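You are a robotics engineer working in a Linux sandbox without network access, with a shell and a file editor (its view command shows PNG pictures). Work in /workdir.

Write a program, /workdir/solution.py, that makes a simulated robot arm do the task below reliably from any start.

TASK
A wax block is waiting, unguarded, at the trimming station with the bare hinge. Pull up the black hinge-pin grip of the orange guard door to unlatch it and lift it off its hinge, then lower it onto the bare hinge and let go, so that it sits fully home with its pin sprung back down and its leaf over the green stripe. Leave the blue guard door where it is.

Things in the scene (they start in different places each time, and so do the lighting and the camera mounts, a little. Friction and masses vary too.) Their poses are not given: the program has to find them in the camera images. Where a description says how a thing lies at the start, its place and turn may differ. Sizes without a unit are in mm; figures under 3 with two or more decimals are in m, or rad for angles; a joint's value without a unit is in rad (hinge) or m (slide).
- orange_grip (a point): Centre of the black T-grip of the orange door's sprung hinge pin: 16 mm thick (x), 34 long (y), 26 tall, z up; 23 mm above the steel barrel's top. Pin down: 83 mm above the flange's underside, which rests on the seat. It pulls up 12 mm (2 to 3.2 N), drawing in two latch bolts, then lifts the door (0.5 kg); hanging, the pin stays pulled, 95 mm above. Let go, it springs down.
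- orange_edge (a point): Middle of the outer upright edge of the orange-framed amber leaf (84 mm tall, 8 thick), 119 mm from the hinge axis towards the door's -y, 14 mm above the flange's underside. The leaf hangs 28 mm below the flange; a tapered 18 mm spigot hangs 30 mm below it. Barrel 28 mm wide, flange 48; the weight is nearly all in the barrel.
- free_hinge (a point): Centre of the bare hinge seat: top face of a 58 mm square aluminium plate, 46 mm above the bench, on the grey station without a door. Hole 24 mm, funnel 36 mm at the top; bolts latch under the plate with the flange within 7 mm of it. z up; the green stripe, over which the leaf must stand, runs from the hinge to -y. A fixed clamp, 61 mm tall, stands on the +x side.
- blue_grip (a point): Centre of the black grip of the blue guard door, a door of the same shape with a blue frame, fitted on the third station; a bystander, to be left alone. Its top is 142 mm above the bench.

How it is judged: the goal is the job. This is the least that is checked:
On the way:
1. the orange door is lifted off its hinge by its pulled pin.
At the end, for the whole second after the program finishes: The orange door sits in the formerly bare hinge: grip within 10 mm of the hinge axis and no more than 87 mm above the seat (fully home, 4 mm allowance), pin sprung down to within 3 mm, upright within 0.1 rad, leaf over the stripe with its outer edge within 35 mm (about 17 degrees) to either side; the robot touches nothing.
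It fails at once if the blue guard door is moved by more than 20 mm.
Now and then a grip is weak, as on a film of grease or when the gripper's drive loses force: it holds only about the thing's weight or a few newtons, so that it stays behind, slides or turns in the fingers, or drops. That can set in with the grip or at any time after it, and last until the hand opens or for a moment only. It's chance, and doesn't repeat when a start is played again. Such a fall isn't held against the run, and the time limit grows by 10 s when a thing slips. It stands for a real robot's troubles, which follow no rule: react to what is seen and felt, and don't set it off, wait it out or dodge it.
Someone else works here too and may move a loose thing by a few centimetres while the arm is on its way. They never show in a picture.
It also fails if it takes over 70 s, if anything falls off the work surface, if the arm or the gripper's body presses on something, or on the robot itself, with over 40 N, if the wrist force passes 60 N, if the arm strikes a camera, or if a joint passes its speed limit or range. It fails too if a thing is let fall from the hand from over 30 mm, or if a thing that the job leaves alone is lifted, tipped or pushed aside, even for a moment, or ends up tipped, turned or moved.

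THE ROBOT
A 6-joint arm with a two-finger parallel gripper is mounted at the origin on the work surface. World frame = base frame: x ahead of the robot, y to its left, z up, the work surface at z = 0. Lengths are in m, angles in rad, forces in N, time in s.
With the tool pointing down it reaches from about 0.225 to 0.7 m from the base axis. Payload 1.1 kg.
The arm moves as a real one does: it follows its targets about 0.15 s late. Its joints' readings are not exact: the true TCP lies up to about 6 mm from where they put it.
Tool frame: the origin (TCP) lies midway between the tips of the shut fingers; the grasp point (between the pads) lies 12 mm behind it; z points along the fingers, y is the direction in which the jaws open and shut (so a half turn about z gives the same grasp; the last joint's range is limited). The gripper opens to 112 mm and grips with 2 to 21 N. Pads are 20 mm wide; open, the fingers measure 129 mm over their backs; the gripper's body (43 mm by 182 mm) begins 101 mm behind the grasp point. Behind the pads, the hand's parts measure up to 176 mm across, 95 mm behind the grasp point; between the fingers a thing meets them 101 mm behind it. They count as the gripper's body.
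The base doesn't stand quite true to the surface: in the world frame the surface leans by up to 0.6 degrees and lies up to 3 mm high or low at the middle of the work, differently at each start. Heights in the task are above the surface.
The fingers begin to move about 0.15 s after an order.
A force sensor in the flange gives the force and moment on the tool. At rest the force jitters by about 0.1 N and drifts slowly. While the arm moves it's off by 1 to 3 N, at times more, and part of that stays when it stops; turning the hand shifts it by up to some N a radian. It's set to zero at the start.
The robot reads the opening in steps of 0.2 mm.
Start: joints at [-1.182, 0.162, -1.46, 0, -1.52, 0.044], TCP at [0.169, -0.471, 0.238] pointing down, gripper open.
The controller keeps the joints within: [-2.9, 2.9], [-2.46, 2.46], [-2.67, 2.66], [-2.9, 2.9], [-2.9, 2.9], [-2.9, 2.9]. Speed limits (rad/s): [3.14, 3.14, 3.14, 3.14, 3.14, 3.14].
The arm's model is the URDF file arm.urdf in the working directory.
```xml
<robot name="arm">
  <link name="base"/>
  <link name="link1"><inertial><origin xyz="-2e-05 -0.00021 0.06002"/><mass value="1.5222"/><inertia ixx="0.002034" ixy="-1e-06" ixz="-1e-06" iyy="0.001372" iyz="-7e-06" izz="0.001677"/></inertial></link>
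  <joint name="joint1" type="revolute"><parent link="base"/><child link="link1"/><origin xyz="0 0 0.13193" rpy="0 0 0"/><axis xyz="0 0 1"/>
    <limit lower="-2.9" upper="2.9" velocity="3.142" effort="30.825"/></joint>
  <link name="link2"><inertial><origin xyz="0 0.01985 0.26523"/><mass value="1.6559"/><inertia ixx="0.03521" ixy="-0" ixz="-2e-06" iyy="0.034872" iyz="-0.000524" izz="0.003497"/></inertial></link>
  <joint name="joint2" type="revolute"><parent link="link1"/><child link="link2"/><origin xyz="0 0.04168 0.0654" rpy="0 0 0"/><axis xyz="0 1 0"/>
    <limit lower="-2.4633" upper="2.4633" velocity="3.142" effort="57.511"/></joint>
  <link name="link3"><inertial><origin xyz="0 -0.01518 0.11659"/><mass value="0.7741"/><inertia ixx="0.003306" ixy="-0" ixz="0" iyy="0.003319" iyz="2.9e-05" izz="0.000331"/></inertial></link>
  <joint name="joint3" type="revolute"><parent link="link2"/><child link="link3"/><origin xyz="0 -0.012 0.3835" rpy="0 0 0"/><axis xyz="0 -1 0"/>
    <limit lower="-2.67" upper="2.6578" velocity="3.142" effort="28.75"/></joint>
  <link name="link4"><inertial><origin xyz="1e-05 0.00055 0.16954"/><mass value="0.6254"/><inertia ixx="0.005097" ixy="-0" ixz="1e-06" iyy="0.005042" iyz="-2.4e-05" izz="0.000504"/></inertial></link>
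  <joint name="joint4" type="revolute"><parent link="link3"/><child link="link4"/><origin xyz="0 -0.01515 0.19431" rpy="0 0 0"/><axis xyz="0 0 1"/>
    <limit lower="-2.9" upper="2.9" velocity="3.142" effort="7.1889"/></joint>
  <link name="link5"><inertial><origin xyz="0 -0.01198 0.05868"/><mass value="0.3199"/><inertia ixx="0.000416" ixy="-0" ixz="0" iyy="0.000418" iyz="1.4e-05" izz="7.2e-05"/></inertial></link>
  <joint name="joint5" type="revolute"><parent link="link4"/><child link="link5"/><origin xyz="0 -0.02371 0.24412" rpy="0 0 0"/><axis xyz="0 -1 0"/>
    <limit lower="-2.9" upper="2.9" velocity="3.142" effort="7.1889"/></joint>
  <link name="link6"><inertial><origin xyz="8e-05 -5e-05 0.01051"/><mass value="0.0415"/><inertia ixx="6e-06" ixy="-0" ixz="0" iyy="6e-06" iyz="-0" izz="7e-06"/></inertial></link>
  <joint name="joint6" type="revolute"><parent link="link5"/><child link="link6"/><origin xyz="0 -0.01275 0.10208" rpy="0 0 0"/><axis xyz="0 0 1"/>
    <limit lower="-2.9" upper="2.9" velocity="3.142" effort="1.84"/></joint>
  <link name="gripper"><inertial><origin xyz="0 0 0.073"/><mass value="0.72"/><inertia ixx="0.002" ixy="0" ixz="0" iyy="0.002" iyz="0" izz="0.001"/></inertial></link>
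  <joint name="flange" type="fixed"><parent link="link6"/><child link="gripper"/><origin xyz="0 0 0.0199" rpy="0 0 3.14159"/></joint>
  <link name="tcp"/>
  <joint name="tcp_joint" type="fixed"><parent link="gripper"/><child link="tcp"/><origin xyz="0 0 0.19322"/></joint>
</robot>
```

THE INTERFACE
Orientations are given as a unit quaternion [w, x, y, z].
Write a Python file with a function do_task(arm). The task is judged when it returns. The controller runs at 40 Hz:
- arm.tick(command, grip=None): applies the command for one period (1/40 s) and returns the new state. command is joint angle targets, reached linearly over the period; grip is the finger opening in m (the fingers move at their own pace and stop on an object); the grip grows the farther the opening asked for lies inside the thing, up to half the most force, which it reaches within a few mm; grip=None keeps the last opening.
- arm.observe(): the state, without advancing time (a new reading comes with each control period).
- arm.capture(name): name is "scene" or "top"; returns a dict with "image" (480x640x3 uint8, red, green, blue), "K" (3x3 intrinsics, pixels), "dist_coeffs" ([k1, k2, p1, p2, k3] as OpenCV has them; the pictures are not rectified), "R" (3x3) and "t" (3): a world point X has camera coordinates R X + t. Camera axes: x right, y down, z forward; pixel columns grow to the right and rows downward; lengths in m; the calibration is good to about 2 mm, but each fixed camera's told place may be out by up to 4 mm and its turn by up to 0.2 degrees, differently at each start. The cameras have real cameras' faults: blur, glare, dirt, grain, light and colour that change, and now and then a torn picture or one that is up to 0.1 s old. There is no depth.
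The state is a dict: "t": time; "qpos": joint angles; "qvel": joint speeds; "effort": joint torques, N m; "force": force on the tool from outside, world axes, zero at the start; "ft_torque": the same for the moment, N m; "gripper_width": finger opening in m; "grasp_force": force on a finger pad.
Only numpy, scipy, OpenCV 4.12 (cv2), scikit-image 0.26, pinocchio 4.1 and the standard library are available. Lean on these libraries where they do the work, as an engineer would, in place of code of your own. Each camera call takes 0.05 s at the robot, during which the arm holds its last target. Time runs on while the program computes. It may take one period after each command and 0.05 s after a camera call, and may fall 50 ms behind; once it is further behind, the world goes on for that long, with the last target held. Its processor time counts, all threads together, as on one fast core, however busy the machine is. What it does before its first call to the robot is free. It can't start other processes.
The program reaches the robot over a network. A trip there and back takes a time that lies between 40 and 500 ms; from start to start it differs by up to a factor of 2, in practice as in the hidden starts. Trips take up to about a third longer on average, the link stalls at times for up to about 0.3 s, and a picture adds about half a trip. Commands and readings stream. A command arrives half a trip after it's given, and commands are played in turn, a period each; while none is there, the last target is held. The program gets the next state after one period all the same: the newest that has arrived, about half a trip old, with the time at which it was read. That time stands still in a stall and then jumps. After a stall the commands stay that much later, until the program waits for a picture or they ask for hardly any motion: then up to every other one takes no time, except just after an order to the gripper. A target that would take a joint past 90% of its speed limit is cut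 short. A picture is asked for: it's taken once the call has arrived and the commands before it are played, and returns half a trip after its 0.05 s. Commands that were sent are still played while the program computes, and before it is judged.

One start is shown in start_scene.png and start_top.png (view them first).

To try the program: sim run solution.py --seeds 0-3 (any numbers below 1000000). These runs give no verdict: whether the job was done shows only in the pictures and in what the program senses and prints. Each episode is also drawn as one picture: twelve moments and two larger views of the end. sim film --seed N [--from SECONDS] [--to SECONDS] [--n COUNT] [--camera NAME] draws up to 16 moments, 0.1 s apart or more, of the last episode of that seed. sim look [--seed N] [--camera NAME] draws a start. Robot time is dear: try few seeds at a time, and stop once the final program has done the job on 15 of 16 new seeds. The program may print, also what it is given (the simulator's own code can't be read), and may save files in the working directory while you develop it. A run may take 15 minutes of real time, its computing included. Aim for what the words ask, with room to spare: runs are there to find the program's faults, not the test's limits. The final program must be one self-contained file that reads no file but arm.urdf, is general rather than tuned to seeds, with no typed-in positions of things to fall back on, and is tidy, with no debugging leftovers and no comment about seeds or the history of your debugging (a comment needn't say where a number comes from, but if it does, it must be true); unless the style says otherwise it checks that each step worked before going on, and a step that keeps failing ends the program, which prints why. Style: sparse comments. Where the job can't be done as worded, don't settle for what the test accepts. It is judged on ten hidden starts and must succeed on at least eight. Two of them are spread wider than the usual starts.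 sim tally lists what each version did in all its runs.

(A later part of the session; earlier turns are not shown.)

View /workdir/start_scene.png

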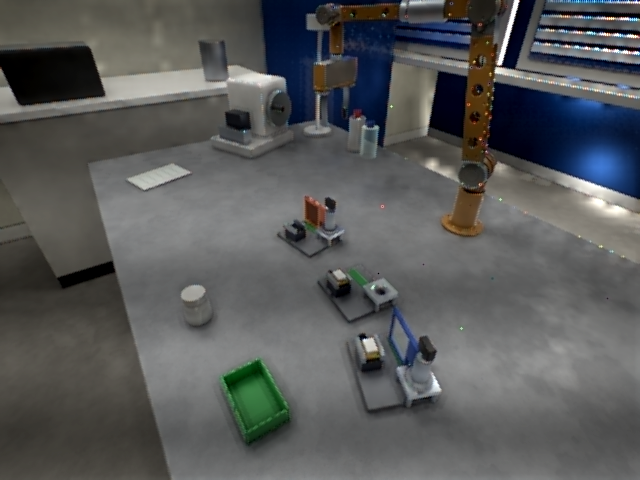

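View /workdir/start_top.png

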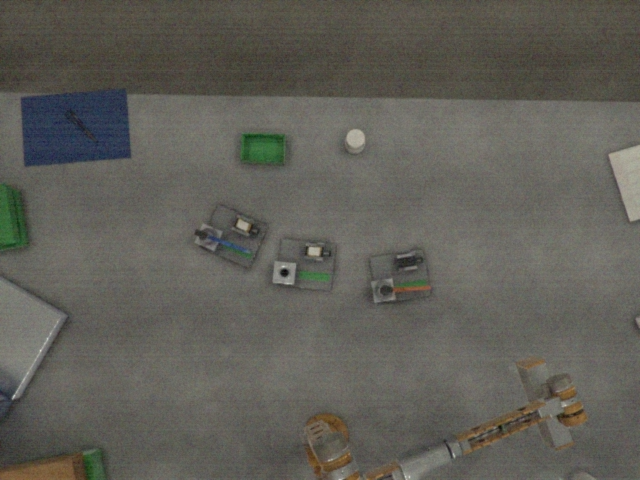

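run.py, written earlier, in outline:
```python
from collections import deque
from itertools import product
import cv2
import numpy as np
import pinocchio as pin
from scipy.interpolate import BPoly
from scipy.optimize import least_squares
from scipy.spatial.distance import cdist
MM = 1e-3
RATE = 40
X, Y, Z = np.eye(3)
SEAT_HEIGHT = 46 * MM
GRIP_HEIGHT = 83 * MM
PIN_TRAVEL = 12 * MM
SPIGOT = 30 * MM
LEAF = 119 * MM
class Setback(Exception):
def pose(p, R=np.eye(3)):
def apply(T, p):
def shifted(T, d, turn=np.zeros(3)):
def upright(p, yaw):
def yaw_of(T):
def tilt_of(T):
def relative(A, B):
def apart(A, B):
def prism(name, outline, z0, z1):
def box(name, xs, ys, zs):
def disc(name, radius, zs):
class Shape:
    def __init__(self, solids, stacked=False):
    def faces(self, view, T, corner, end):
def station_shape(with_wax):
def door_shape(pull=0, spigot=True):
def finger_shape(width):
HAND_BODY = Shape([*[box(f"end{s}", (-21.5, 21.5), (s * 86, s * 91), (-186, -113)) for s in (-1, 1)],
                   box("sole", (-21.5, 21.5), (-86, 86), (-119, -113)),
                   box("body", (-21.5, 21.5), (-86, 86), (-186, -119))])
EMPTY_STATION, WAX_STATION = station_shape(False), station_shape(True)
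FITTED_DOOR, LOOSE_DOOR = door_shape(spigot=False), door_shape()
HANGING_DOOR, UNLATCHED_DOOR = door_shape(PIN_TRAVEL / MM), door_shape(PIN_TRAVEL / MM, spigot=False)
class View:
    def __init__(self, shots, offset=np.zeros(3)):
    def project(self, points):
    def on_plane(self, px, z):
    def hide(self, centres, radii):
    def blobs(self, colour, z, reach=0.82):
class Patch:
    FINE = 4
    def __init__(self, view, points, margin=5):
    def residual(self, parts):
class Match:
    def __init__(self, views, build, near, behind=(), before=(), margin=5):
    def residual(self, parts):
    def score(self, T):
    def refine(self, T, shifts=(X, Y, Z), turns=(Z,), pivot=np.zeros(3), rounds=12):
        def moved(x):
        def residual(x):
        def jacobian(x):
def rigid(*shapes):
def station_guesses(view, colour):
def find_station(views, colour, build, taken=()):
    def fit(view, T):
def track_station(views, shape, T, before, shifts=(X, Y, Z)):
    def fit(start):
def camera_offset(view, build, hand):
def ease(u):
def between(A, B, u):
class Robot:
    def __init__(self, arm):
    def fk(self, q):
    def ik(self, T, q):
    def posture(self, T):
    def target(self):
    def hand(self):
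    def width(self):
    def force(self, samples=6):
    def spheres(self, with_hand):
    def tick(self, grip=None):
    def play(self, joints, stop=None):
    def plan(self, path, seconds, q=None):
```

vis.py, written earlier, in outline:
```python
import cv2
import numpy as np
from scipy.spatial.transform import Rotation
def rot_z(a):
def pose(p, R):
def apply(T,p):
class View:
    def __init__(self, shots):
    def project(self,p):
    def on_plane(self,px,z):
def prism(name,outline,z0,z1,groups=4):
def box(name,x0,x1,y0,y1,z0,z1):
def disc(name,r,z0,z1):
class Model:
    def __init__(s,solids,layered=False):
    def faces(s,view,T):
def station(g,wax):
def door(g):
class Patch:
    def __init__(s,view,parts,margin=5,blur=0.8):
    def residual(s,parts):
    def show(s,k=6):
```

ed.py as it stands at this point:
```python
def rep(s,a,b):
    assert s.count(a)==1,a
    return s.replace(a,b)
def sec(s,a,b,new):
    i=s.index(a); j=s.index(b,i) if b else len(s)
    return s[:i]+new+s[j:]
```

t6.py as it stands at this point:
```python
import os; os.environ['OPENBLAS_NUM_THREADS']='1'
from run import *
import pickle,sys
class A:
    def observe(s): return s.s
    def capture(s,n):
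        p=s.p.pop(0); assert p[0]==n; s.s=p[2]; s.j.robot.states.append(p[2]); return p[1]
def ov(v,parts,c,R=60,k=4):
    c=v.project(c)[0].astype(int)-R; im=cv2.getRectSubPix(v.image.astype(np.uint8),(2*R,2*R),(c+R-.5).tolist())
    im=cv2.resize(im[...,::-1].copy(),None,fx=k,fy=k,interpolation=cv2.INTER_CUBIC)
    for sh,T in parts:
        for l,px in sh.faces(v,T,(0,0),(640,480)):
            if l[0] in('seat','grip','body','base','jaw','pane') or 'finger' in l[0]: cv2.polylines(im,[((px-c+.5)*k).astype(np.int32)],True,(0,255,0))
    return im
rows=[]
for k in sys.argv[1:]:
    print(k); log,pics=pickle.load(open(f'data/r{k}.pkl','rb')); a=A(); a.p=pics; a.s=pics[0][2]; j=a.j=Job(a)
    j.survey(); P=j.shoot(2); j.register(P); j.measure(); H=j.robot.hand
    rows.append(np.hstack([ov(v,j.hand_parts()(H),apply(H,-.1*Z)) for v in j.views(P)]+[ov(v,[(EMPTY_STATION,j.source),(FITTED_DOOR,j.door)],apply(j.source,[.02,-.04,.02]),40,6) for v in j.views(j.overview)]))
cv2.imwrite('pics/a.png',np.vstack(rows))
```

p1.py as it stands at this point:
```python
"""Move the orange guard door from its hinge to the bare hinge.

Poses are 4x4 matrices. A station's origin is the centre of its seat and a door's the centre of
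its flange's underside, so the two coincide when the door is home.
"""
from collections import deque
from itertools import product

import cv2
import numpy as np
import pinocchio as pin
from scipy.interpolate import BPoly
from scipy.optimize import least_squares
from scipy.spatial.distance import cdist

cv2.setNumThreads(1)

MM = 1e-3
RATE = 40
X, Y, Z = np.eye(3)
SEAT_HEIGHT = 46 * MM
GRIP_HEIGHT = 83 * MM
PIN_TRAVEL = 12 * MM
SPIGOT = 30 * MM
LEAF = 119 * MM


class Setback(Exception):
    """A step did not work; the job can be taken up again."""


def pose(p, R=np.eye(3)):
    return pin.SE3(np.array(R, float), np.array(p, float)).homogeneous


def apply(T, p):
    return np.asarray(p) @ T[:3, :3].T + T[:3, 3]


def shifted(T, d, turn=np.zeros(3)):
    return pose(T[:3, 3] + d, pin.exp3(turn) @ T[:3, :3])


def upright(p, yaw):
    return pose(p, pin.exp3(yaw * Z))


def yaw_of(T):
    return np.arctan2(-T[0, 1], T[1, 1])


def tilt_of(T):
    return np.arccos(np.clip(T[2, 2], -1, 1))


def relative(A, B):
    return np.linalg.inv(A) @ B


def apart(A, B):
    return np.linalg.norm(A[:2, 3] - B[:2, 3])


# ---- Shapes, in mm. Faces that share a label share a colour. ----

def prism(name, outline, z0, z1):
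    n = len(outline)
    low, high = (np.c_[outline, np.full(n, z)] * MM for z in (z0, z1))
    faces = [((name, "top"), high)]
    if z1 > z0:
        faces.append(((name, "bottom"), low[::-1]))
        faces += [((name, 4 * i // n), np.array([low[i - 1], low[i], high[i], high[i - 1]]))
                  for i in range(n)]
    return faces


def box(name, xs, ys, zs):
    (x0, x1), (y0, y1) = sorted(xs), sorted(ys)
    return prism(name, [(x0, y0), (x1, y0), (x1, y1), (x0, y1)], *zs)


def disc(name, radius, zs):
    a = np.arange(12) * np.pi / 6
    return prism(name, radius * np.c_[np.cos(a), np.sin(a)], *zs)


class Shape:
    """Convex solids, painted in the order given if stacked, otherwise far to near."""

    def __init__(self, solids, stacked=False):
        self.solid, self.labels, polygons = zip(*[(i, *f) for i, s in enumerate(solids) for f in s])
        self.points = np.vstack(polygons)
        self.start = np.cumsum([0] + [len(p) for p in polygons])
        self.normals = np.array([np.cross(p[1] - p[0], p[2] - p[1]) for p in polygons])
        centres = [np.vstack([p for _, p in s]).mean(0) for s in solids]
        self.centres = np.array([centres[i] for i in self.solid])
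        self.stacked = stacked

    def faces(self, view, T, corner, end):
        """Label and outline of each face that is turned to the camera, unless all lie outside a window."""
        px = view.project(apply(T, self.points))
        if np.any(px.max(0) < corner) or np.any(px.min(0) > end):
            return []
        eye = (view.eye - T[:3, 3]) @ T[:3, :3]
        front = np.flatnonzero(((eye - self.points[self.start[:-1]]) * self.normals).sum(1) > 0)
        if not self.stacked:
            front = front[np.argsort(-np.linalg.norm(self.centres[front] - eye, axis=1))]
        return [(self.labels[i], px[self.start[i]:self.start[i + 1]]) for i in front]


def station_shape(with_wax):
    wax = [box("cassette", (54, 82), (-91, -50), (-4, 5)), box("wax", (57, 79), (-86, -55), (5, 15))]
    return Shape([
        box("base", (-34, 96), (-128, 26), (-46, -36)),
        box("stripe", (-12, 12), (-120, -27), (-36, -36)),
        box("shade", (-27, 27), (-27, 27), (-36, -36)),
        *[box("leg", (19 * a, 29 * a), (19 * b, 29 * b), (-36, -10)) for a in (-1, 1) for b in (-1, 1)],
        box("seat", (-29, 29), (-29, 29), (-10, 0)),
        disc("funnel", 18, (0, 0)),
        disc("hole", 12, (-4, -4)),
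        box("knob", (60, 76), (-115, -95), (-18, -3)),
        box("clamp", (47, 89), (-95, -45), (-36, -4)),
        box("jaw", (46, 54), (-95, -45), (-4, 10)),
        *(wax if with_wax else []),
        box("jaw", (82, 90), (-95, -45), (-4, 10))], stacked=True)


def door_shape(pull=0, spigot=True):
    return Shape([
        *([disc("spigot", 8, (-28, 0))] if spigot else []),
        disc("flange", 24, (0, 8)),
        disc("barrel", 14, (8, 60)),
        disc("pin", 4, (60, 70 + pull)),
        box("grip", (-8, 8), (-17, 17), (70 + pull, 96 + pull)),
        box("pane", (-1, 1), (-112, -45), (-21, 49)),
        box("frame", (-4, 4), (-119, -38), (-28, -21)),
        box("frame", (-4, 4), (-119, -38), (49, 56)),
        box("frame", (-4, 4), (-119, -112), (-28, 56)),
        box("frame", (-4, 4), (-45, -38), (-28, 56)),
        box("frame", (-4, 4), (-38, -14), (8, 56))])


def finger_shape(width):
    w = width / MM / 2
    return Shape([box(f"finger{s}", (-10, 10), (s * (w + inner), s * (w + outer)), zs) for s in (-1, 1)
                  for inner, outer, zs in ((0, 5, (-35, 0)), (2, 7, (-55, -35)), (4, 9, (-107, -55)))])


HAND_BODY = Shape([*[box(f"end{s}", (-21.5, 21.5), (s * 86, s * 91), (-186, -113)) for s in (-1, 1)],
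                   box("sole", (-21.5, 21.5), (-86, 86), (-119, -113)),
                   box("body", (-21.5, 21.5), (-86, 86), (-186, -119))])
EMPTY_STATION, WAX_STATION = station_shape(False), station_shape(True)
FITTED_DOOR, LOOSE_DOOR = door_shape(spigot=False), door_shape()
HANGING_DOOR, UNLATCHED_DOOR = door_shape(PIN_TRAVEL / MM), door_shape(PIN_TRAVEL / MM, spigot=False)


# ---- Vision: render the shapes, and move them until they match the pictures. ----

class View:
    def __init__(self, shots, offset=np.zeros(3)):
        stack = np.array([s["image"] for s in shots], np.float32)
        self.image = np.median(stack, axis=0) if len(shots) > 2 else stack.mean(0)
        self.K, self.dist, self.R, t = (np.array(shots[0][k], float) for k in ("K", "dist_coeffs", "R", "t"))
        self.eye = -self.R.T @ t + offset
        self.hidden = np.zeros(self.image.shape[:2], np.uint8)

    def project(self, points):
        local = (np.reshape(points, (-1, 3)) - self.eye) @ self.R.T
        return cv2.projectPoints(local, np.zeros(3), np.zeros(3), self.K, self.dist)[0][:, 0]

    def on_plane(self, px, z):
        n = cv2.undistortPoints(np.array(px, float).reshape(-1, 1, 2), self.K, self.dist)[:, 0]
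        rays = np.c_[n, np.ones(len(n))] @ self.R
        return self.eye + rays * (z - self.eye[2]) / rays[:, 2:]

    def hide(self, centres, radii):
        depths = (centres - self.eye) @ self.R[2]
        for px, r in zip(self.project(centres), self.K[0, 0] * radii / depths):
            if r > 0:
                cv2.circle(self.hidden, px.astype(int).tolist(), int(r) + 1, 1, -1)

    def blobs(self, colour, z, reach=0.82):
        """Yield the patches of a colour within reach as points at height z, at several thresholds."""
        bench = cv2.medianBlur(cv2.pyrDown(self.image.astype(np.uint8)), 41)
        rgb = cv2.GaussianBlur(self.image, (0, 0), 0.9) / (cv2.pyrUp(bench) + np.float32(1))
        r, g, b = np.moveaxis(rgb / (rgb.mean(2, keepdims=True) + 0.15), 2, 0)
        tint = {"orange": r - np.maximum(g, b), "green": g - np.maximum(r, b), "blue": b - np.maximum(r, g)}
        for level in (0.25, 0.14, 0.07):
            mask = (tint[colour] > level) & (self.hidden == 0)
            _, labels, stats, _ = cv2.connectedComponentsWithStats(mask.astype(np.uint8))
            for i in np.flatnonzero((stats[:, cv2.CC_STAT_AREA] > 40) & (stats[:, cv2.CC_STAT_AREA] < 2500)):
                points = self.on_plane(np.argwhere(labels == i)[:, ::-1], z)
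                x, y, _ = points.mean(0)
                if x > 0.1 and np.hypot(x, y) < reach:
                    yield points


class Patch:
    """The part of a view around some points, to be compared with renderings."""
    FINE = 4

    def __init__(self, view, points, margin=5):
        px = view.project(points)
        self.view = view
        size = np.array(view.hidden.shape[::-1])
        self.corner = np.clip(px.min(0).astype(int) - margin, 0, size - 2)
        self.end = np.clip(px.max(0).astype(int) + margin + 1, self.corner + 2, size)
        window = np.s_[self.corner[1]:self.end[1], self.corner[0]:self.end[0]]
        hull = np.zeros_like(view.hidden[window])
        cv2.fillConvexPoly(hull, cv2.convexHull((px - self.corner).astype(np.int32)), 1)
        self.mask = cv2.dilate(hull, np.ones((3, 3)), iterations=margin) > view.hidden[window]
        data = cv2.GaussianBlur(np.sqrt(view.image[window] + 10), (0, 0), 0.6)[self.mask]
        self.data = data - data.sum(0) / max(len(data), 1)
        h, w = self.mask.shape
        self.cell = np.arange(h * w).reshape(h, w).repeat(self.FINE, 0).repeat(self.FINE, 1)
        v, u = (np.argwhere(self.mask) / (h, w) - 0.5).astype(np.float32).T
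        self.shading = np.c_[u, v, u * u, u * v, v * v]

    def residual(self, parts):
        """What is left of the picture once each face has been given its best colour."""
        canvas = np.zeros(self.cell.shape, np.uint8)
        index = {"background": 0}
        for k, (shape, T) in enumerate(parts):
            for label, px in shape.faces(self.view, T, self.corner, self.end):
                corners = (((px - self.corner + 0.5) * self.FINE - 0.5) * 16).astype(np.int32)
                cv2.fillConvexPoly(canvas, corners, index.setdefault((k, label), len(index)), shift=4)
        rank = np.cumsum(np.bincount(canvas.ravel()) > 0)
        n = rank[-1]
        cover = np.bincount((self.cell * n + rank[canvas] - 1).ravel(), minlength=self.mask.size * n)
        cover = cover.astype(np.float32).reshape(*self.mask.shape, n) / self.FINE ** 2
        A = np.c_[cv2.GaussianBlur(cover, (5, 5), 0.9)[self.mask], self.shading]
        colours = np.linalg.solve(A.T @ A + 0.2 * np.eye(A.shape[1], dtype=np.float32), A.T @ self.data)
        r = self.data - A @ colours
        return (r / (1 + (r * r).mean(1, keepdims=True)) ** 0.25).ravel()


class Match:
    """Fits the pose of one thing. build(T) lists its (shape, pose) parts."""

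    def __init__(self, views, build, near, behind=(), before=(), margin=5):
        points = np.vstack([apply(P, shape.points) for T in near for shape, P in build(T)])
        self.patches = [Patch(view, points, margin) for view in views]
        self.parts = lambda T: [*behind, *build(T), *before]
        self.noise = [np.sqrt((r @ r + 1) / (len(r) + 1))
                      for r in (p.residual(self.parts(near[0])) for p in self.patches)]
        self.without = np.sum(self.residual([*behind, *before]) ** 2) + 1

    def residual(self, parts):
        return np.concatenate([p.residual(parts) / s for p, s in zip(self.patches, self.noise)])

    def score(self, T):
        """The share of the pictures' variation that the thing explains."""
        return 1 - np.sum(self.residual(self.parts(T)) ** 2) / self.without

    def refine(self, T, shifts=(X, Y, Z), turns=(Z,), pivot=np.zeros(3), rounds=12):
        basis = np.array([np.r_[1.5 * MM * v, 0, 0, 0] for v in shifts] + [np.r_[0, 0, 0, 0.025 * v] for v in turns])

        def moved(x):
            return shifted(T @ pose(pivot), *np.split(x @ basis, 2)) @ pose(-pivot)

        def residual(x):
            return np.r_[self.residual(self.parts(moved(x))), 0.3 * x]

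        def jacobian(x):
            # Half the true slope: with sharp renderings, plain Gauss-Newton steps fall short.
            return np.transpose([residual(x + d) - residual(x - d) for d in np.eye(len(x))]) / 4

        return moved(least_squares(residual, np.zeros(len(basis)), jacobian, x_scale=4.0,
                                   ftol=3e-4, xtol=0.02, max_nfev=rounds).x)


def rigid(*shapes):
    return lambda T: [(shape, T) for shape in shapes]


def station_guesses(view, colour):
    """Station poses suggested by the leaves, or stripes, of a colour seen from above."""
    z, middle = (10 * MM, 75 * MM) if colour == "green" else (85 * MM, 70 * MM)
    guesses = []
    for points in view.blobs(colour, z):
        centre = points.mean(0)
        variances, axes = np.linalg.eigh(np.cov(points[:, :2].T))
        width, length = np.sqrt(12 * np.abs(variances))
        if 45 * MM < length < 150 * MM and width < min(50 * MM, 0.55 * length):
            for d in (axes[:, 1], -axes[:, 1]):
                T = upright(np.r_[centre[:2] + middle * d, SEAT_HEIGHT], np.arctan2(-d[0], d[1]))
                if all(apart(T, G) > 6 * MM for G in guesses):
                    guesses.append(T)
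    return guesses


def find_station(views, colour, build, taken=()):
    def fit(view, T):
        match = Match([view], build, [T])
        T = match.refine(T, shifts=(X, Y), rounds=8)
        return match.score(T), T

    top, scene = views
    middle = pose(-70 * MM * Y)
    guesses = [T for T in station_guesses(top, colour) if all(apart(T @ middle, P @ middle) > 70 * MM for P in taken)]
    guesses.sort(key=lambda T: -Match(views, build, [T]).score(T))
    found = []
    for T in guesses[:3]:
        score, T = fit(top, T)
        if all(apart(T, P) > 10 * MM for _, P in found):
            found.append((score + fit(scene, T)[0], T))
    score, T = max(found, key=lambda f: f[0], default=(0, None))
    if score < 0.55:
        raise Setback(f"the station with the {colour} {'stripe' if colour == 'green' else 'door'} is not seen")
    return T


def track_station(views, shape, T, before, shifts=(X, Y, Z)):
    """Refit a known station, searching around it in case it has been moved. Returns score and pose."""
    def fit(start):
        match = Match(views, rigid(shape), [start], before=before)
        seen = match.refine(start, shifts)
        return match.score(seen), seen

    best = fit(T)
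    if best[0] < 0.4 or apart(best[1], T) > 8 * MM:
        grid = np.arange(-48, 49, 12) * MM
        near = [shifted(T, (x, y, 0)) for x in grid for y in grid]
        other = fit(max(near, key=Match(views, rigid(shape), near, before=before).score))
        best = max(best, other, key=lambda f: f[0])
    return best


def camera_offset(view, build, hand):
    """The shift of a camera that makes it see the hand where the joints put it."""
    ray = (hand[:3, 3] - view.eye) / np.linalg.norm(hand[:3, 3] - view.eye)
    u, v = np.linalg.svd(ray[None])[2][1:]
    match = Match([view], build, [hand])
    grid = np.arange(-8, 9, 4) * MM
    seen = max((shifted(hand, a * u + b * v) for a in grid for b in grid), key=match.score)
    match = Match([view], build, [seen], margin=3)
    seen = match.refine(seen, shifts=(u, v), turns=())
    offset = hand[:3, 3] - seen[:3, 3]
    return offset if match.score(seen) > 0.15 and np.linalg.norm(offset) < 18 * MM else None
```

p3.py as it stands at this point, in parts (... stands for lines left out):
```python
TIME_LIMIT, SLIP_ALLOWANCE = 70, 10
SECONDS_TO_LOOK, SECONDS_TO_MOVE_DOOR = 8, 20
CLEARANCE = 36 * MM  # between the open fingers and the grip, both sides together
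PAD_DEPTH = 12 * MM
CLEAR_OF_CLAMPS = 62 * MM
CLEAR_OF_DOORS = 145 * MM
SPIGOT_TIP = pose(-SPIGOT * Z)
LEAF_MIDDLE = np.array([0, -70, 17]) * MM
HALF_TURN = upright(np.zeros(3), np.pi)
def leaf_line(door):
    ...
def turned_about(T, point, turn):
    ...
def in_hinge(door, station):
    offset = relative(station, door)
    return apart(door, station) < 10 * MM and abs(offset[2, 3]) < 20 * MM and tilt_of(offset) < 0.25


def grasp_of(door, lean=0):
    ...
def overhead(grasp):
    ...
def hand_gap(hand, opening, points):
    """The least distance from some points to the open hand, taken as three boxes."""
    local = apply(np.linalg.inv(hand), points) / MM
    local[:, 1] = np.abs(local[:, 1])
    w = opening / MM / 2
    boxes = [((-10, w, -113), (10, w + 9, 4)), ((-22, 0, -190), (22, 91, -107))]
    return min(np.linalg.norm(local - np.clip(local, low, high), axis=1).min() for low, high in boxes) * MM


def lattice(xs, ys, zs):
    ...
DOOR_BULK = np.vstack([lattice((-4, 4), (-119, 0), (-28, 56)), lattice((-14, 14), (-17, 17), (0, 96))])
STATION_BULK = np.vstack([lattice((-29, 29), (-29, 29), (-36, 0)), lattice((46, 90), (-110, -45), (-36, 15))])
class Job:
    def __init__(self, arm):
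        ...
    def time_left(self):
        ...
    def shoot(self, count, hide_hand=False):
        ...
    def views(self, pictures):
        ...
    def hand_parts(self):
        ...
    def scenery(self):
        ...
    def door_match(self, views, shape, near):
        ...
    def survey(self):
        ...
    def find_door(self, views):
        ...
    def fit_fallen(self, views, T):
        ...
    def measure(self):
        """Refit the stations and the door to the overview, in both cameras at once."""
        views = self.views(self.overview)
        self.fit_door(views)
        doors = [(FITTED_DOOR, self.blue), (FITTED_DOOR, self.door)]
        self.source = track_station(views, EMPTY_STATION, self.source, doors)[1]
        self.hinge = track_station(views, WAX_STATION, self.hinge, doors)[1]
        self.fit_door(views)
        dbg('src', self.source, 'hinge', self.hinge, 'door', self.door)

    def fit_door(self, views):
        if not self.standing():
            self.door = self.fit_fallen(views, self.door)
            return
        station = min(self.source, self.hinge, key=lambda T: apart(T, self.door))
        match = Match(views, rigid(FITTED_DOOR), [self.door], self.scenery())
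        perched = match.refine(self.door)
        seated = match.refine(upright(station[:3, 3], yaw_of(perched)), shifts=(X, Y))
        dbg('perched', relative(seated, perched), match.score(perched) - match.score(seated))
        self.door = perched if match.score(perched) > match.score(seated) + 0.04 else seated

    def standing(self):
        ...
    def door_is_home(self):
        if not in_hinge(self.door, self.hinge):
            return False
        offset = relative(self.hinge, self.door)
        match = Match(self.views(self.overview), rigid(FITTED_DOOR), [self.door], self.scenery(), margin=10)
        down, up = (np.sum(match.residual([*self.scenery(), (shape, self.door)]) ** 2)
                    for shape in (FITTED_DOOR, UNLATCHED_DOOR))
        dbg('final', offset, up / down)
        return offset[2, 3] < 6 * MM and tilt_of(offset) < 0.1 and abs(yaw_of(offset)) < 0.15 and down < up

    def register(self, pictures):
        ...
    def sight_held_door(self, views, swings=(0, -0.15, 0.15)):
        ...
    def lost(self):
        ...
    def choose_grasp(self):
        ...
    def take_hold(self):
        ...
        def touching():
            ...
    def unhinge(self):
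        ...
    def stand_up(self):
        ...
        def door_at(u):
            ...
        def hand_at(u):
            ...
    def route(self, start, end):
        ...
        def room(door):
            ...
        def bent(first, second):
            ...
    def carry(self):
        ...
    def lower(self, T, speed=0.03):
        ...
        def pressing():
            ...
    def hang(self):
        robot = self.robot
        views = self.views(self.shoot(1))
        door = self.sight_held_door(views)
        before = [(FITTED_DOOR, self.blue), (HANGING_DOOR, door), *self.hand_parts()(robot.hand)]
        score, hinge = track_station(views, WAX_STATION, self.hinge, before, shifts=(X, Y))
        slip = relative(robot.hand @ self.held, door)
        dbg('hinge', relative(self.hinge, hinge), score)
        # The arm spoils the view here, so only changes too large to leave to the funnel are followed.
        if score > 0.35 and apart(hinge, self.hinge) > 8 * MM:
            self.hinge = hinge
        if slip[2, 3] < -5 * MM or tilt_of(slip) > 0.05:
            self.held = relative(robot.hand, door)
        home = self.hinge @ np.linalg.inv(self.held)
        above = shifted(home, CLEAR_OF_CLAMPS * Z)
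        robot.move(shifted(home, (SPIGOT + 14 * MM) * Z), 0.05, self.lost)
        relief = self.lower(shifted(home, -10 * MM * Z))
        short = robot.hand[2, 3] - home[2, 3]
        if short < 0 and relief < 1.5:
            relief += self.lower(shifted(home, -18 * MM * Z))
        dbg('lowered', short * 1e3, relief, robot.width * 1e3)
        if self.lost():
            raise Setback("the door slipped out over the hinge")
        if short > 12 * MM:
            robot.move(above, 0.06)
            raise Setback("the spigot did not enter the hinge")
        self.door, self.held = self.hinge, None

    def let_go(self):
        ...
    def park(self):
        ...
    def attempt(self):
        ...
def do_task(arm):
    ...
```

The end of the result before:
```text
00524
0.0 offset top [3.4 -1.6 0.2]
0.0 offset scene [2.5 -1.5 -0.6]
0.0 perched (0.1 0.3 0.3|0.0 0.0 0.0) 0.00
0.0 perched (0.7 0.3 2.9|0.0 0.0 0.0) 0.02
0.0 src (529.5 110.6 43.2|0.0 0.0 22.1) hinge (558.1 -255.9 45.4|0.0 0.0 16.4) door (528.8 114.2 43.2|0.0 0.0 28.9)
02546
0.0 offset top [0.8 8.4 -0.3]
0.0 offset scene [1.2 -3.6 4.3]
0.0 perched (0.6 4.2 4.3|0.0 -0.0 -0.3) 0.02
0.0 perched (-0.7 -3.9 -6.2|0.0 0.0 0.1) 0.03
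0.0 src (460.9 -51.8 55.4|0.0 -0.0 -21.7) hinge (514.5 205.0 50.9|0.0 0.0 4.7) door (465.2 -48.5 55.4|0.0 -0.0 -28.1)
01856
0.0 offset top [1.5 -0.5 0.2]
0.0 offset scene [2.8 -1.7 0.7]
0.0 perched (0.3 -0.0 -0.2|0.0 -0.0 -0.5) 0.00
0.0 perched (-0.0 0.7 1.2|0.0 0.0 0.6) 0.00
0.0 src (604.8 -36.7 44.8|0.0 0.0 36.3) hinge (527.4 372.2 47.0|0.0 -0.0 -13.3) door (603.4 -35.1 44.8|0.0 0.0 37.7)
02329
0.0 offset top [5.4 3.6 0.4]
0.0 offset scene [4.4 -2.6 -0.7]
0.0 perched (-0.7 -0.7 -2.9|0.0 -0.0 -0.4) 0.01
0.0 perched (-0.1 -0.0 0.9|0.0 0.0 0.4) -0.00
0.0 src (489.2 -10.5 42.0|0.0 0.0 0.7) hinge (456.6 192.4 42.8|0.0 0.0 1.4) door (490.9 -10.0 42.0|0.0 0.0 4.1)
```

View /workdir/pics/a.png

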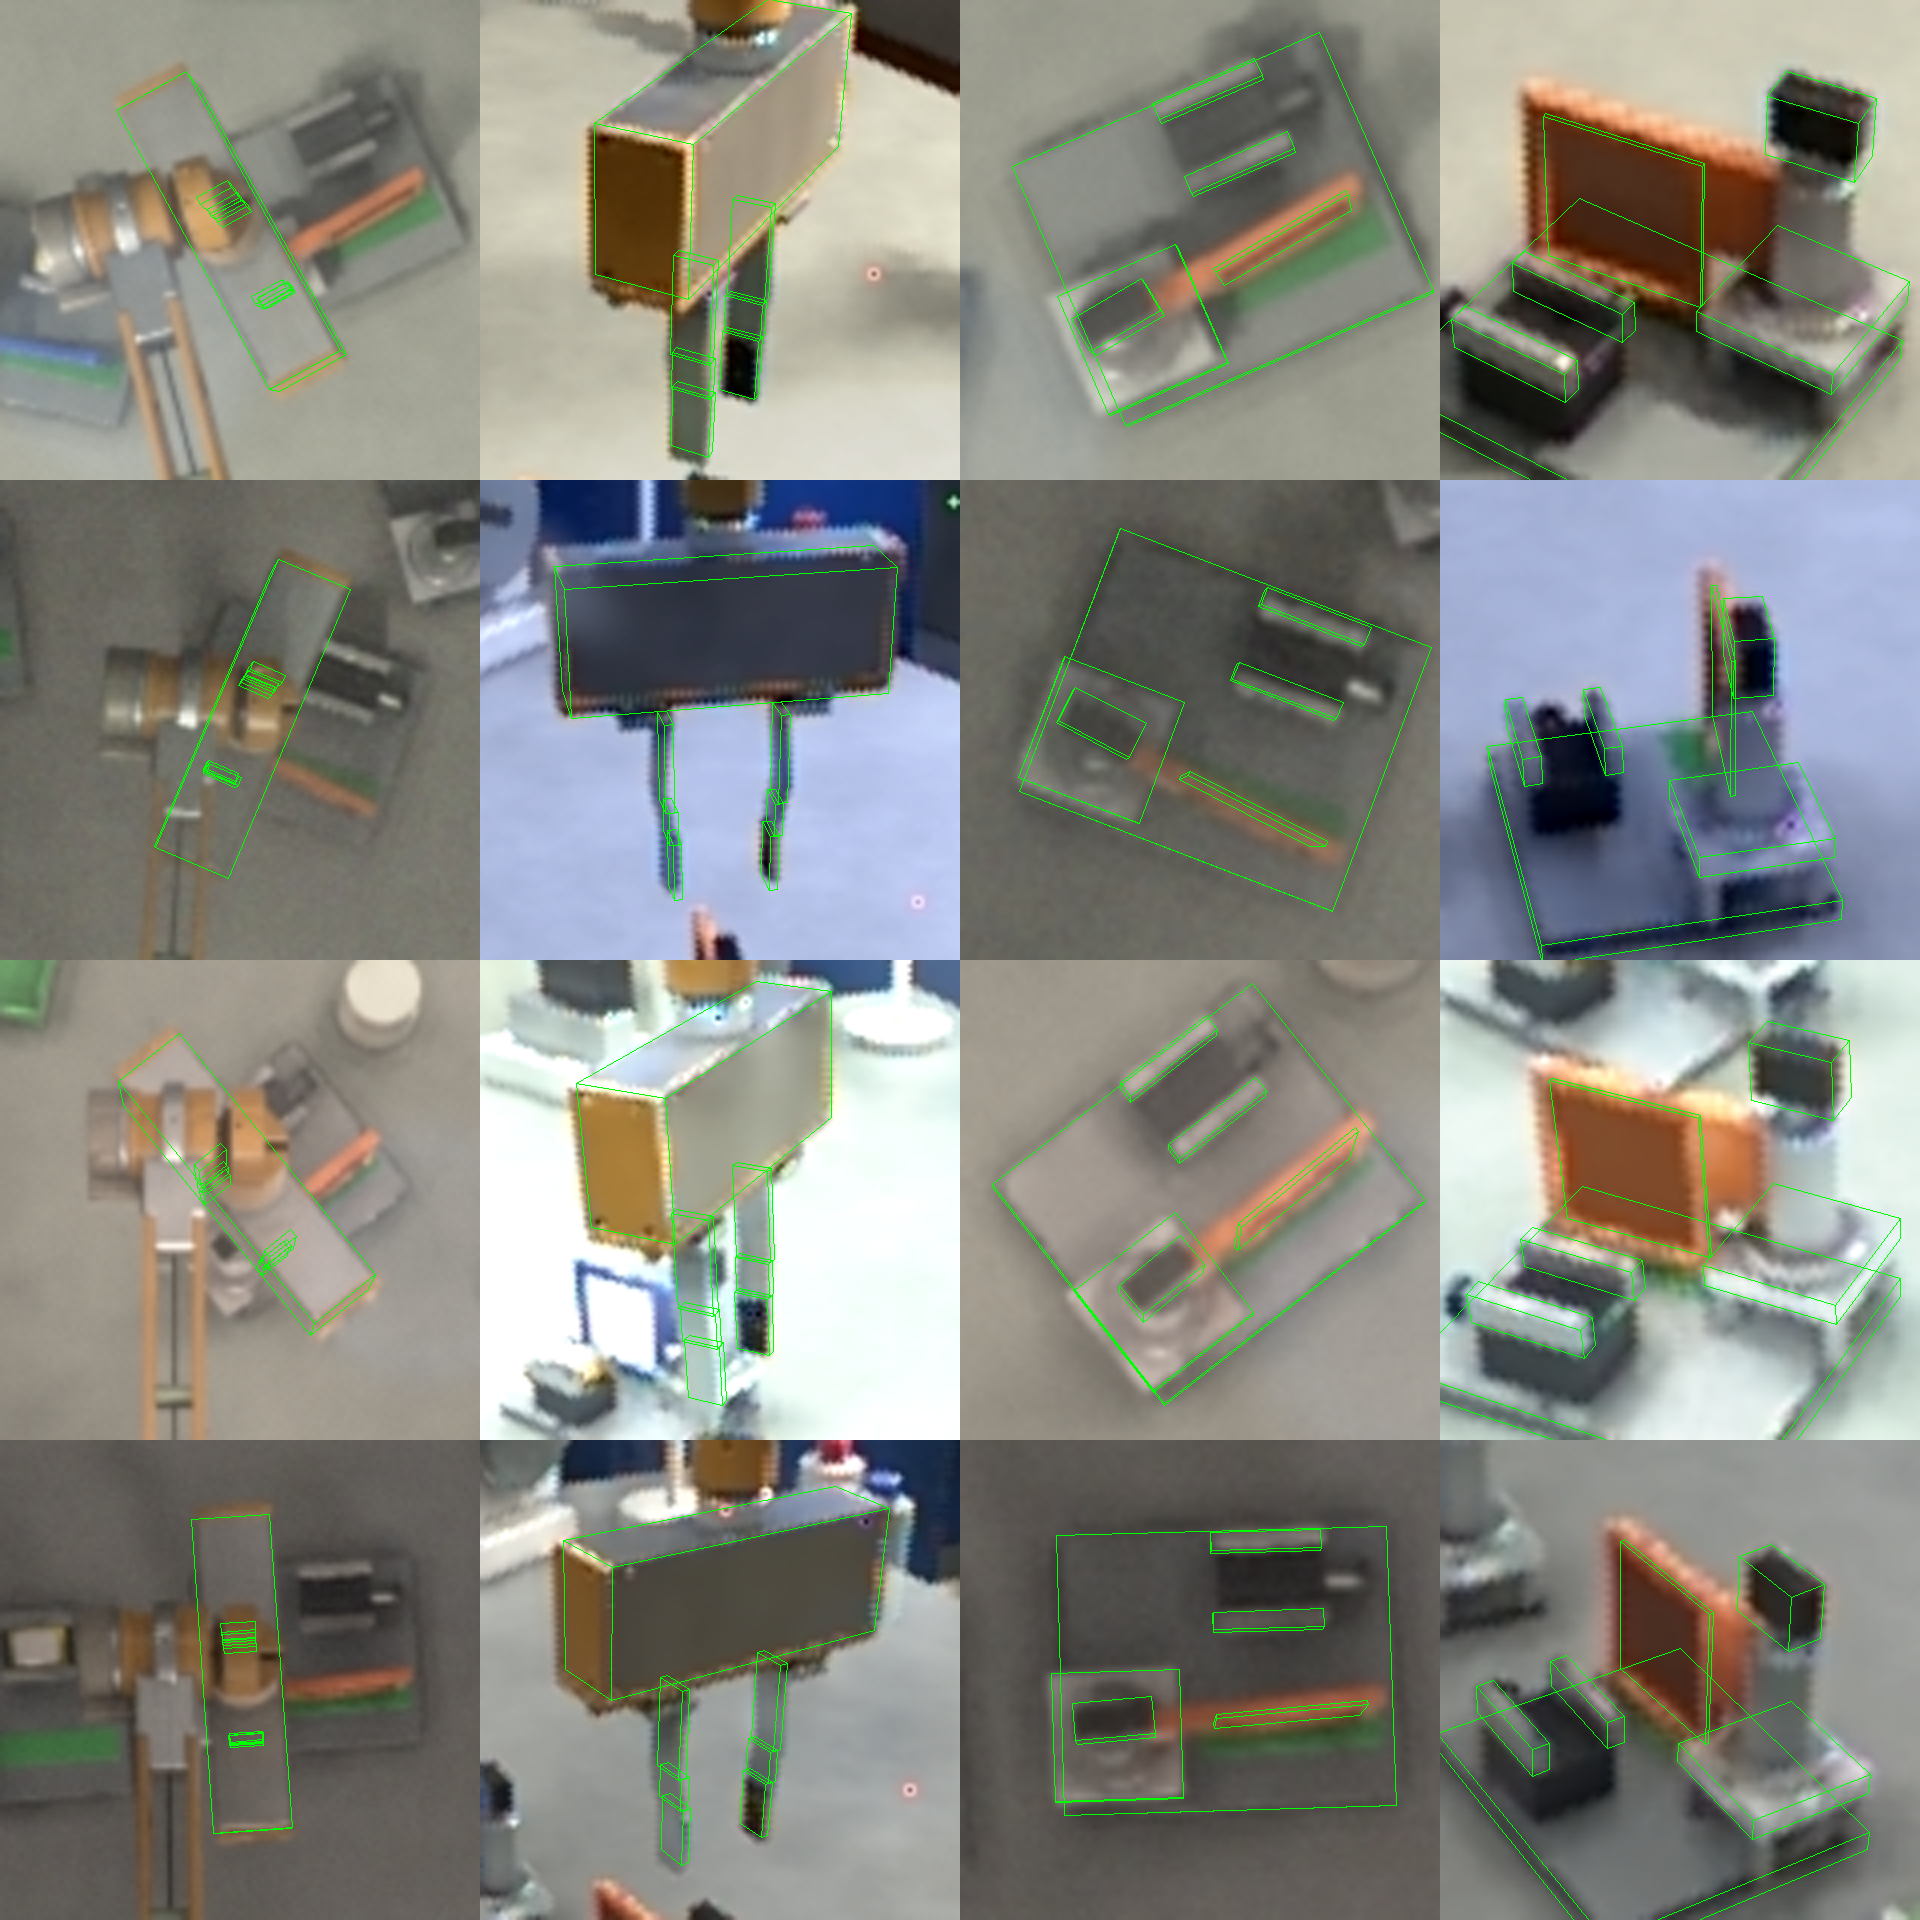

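```bash
cd /workdir; cat > t7.py <<'E'
import os; os.environ['OPENBLAS_NUM_THREADS']='1'
from run import *
from vis import gn
import pickle,glob
class A:
    def observe(s): return s.s
items=[]
for f in sorted(glob.glob('data/r*.pkl')):
    log,pics=pickle.load(open(f,'rb')); a=A(); a.s=pics[7][2]; r=Robot(a)
    for i in (4,6):
        v=View([p[1] for p in pics[i:i+2]]); v.hide(*r.spheres(False)); items.append([f,v,r.hand,r.width,None])
G=dict(hx=21.5,hy=91,ey=86,top=-186,bot=-113,so=-119,rz=-107,rx=14,ry0=2,ry1=28,fx=10,i0=0,o0=5,i2=4,o2=9,k0=-35,k1=-55)
def build(g,width):
    g=type('g',(),g); w=width*500
    F=Shape([box(f"finger{s}", (-g.fx,g.fx), (s*(w+i), s*(w+o)), zs) for s in (-1,1) for i,o,zs in ((g.i0,g.o0,(g.k0,0)),((g.i0+g.i2)/2,(g.o0+g.o2)/2,(g.k1,g.k0)),(g.i2,g.o2,(g.rz,g.k1)))]+[box('slide',(-g.rx,g.rx),(s*(w+g.ry0),s*(w+g.ry1)),(g.bot,g.rz)) for s in(-1,1)])
    B=Shape([*[box(f"end{s}",(-g.hx,g.hx),(s*g.ey,s*g.hy),(g.top,g.bot)) for s in (-1,1)],box("sole",(-g.hx,g.hx),(-g.ey,g.ey),(g.so,g.bot)),box("body",(-g.hx,g.hx),(-g.ey,g.ey),(g.top,g.so))])
    return rigid(F,B)
g=G
for rnd in range(4):
    b=build(g,.052); P=[]
    for it in items:
        o=camera_offset(it[1],b,it[2])
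        if o is None: print('none',it[0]); continue
        if rnd==3: print(it[0],(it[4]*1e3).round(1),(o*1e3).round(1))
        if it[4] is None: it[4]=o
        T=shifted(it[2],-o); P.append((Match([it[1]],b,[T],margin=4),T))
    if rnd==3: break
    def f(z):
        b=build(dict(zip(g,z)),.052); return np.concatenate([m.residual(b(T)) for m,T in P])
    z,c=gn(f,list(g.values()),np.ones(len(g)),3); g=dict(zip(g,z.round(1).tolist())); print(g)
E
time python3 t7.py
```

```text
{'hx': 20.6, 'hy': 91.2, 'ey': 84.4, 'top': -185.8, 'bot': -113.6, 'so': -122.6, 'rz': -102.3, 'rx': 12.7, 'ry0': 3.5, 'ry1': 32.9, 'fx': 8.8, 'i0': 0.4, 'o0': 8.5, 'i2': 5.8, 'o2': 12.7, 'k0': -37.3, 'k1': -50.3}
{'hx': 20.5, 'hy': 91.1, 'ey': 84.1, 'top': -186.1, 'bot': -114.3, 'so': -123.1, 'rz': -101.9, 'rx': 19.1, 'ry0': 5.4, 'ry1': 31.6, 'fx': 8.9, 'i0': 0.4, 'o0': 8.3, 'i2': 5.8, 'o2': 12.6, 'k0': -38.6, 'k1': -49.3}
{'hx': 20.5, 'hy': 91.1, 'ey': 84.1, 'top': -186.1, 'bot': -114.3, 'so': -123.1, 'rz': -101.9, 'rx': 19.1, 'ry0': 5.4, 'ry1': 31.6, 'fx': 8.9, 'i0': 0.4, 'o0': 8.3, 'i2': 5.8, 'o2': 12.6, 'k0': -38.6, 'k1': -49.3}
data/r00117.pkl [ 1.9 -2.9  0.1] [ 0.7 -2.1  0. ]
data/r00117.pkl [ 2.4 -0.7 -1.5] [ 2.2 -0.9 -1.1]
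data/r00345.pkl [ 3.3 -7.8  1.3] [ 3.4 -6.9  1.1]
data/r00345.pkl [-0.8 -1.   2.9] [-0.3 -1.8  3.9]
data/r00524.pkl [ 3.4 -1.6  0.2] [ 3.2 -0.9  0.2]
data/r00524.pkl [ 2.5 -1.5 -0.6] [ 2.2 -1.9  0.1]
data/r00639.pkl [ 1.2 -5.1 -1.1] [ 0.7 -4.4 -1. ]
data/r00639.pkl [ 0.3  3.2 -2. ] [-0.1  3.1 -1.7]
data/r01296.pkl [ 0.1  1.7 -0.2] [ 0.3  2.4 -0.2]
data/r01296.pkl [ 0.3  0.2 -0.5] [ 5.4 -2.7  0.1]
data/r01548.pkl [-1.1  2.1 -0.2] [-0.7  2.4 -0.1]
data/r01548.pkl [ 1.5  0.7 -1.7] [ 0.5  0.9 -1.5]
data/r01780.pkl [-0.6 -1.6 -0.3] [-0.8 -0.6 -0.2]
data/r01780.pkl [ 0.1  2.2 -1.5] [-0.4  1.6 -0.7]
data/r01848.pkl [ 1.7 -0.   0.2] [0.8 1.1 0.1]
data/r01848.pkl [ 2.5 -0.1 -1.7] [ 2.3 -0.3 -1.3]
data/r01856.pkl [ 1.5 -0.5  0.2] [ 1.5 -0.4  0.2]
data/r01856.pkl [ 2.8 -1.6  0.5] [ 2.3 -1.5  0.8]
data/r02329.pkl [5.4 3.6 0.4] [4.7 4.4 0.3]
data/r02329.pkl [ 4.4 -2.6 -0.6] [ 3.8 -2.7  0. ]
data/r02468.pkl [-3.4 -0.8 -0.5] [-4.3 -1.  -0.6]
data/r02468.pkl [ 3.4  1.3 -4. ] [ 3.3  1.2 -3.7]
data/r02546.pkl [ 0.8  8.4 -0.3] [ 0.1  8.1 -0.3]
data/r02546.pkl [ 2.3 -0.4 -2. ] [ 2.4 -0.7 -1.6]
data/r03668.pkl [-6.  -1.6 -1.2] [-6.6 -0.7 -1.3]
data/r03668.pkl [ 1.5 -2.2  1.6] [ 1.1 -2.4  2.1]
data/r03778.pkl [2.9 0.8 0.5] [1.8 1.9 0.7]
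data/r03778.pkl [ 0.3  0.7 -0.5] [-0.3  0.6  0. ]

real	0m34.364s
user	0m33.628s
sys	0m0.564s
```

```bash
cd /workdir; python3 - <<'E'
from ed import *
s=open('p1.py').read()
s=sec(s,'def finger_shape','EMPTY_STATION, WAX','''def finger_shape(width):
    w = width / MM / 2
    pieces = [("finger", 9, 0, 8, (-38, 0)), ("finger", 9, 3, 10.5, (-50, -38)),
              ("finger", 9, 6, 12.5, (-103, -50)), ("slide", 14, 4, 32, (-114, -103))]
    return Shape([box(f"{name}{s}", (-half, half), (s * (w + inner), s * (w + outer)), zs)
                  for s in (-1, 1) for name, half, inner, outer, zs in pieces])


HAND_BODY = Shape([*[box("trim", (-21, 21), (s * 84, s * 91), (-186, -114)) for s in (-1, 1)],
                   box("trim", (-21, 21), (-84, 84), (-122, -114)),
                   box("body", (-21, 21), (-84, 84), (-186, -122))])
''')
s=sec(s,'    seen = max((shifted(hand','    offset = hand','''    near = sorted((shifted(hand, a * u + b * v) for a in grid for b in grid), key=match.score)
    match = Match([view], build, near[:-4:-1], margin=4)
    seen = max((match.refine(T, shifts=(u, v), turns=()) for T in near[-3:]), key=match.score)
''')
s=rep(s,'def track_station(views, shape,','def track_station(views, build,')
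s=s.replace('Match(views, rigid(shape),','Match(views, build,')
open('p1.py','w').write(s)
s=open('p3.py').read()
s=sec(s,'        doors = [(FITTED_DOOR, self.blue), (FITTED_DOOR, self.door)]','    def fit_door','''        self.source = self.fit_station(views, EMPTY_STATION, self.source)
        self.hinge = self.fit_station(views, WAX_STATION, self.hinge)
        self.fit_door(views)
        dbg('src', self.source, 'hinge', self.hinge, 'door', self.door)

    def fit_station(self, views, shape, T):
        blue, offset = (FITTED_DOOR, self.blue), relative(T, self.door)
        if in_hinge(self.door, T) and offset[2, 3] < 6 * MM:
            turn = upright(np.zeros(3), yaw_of(offset))
            return track_station(views, lambda P: [(shape, P), (FITTED_DOOR, P @ turn)], T, [blue])[1]
        return track_station(views, rigid(shape), T, [blue, (FITTED_DOOR, self.door)])[1]

''')
s=rep(s,'track_station(views, WAX_STATION,','track_station(views, rigid(WAX_STATION),')
s=rep(s,'apart(door, station) < 10 * MM and','apart(door, station) < 16 * MM and')
s=rep(s,'        return offset[2, 3] < 6 * MM and tilt_of(offset) < 0.1 and abs(yaw_of(offset)) < 0.15 and down < up','''        seated = offset[2, 3] < 6 * MM and apart(self.door, self.hinge) < 8 * MM and tilt_of(offset) < 0.08
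        return seated and abs(yaw_of(offset)) < 0.15 and down < up''')
s=rep(s,'taken as three boxes','taken as boxes').replace('w + 9, 4)','w + 12, 4)')
open('p3.py','w').write(s)
E
cat p1.py p2.py p3.py dev.py > run.py
cat > t8.py <<'E'
import os; os.environ['OPENBLAS_NUM_THREADS']='1'
from run import *
import pickle,glob
class A:
    def observe(s): return s.s
rng=np.random.default_rng(0)
for f in sorted(glob.glob('data/r*.pkl')):
    log,pics=pickle.load(open(f,'rb')); a=A(); a.s=pics[7][2]; r=Robot(a); out=[]
    for i in (4,6):
        O=[]
        for k in range(5):
            v=View([p[1] for p in pics[i:i+2]]); ray=r.hand[:3,3]-v.eye; d=np.cross(ray/np.linalg.norm(ray),rng.normal(0,.002,3)); v.eye=v.eye+d; v.hide(*r.spheres(False))
            o=camera_offset(v,rigid(finger_shape(r.width),HAND_BODY),r.hand); O.append(o+d if o is not None else d*np.nan)
        out+=[(np.mean(O,0)*1e3).round(1),(np.linalg.norm(np.std(O,0))*1e3).round(1)]
    print(f,*out)
E
python3 t8.py; python3 t6.py 00524 02546 00345 03668 01548 01296| grep -v offset
```

```text
data/r00117.pkl [ 3.  -2.7  0.1] 0.4 [ 1.9 -0.6 -1.2] 0.0
data/r00345.pkl [ 3.5 -7.3  1.2] 0.1 [-0.3 -2.   4.2] 0.5
data/r00524.pkl [ 3.3 -1.5  0.2] 0.2 [ 2.3 -1.7 -0.2] 0.1
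data/r00639.pkl [ 0.8 -3.9 -0.8] 0.2 [ 0.1  3.2 -1.8] 0.0
data/r01296.pkl [ 0.7  1.9 -0.1] 0.2 [-2.6  1.6 -0.6] 0.1
data/r01548.pkl [3.9 2.7 0.8] 0.2 [ 0.4  1.  -1.5] 0.0
data/r01780.pkl [-0.3 -0.9 -0.2] 0.3 [-0.3  1.8 -0.9] 0.0
data/r01848.pkl [3.1 1.1 0.4] 0.2 [ 2.1  0.  -1.6] 0.1
data/r01856.pkl [ 1.8 -0.2  0.3] 0.1 [ 2.3 -1.4  0.6] 0.1
data/r02329.pkl [4.8 4.2 0.3] 0.3 [ 3.9 -2.5 -0.2] 0.1
data/r02468.pkl [-1.6  1.  -0.2] 0.8 [ 3.1  1.5 -4.1] 0.1
data/r02546.pkl [-0.2  8.6 -0.4] 0.1 [ 2.3 -0.6 -1.5] 0.1
data/r03668.pkl [-6.5 -0.9 -1.2] 0.3 [ 0.7 -1.9  1.8] 0.1
data/r03778.pkl [1.7 1.8 0.7] 0.2 [-0.1  0.7 -0.2] 0.1
00524
0.0 perched (0.5 0.2 1.2|0.0 -0.0 -0.0) 0.00
0.0 perched (0.5 0.0 0.5|0.0 -0.0 -0.1) -0.00
0.0 src (531.1 113.7 46.7|0.0 0.0 24.8) hinge (557.8 -255.3 46.1|0.0 0.0 16.5) door (529.0 115.1 46.7|0.0 0.0 29.1)
02546
0.0 perched (-0.4 -1.8 -4.1|0.0 0.0 0.1) 0.02
0.0 perched (-0.5 -2.2 -3.2|0.0 0.0 0.1) 0.01
0.0 src (461.7 -51.2 45.8|0.0 -0.0 -22.7) hinge (513.9 206.1 42.7|0.0 0.0 4.9) door (463.8 -48.8 45.8|0.0 -0.0 -28.1)
00345
0.0 perched (1.2 0.6 0.7|0.0 -0.0 -0.3) 0.00
0.0 perched (-0.6 -0.4 -0.9|0.0 0.0 0.1) -0.00
0.0 src (450.2 -247.0 46.9|0.0 -0.0 -12.3) hinge (535.7 -48.5 47.1|0.0 0.0 16.6) door (451.8 -245.6 46.9|0.0 -0.0 -16.1)
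03668
0.0 perched (-0.3 -1.1 -3.2|0.0 0.0 0.1) 0.01
0.0 perched (0.3 1.1 2.6|0.0 -0.0 -0.1) 0.01
0.0 src (655.7 73.6 41.2|0.0 -0.0 -19.6) hinge (542.5 301.6 43.6|0.0 -0.0 -17.8) door (657.0 74.8 41.2|0.0 -0.0 -13.0)
01548
0.0 perched (0.0 0.0 -1.3|0.0 -0.0 -0.1) 0.00
0.0 perched (0.0 -0.0 0.7|0.0 -0.0 -0.0) -0.00
0.0 src (663.6 18.1 45.2|0.0 -0.0 -4.0) hinge (595.8 224.0 46.6|0.0 -0.0 -18.4) door (664.3 19.4 45.2|0.0 0.0 0.6)
01296
0.0 perched (-0.1 -0.8 -4.3|0.0 -0.0 -0.2) 0.01
0.0 perched (-0.2 -0.3 -0.5|0.0 -0.0 -0.0) 0.00
0.0 src (528.9 -189.5 42.7|0.0 -0.0 -3.2) hinge (519.6 57.1 42.2|0.0 0.0 1.0) door (529.6 -188.3 42.7|0.0 -0.0 -5.0)
```

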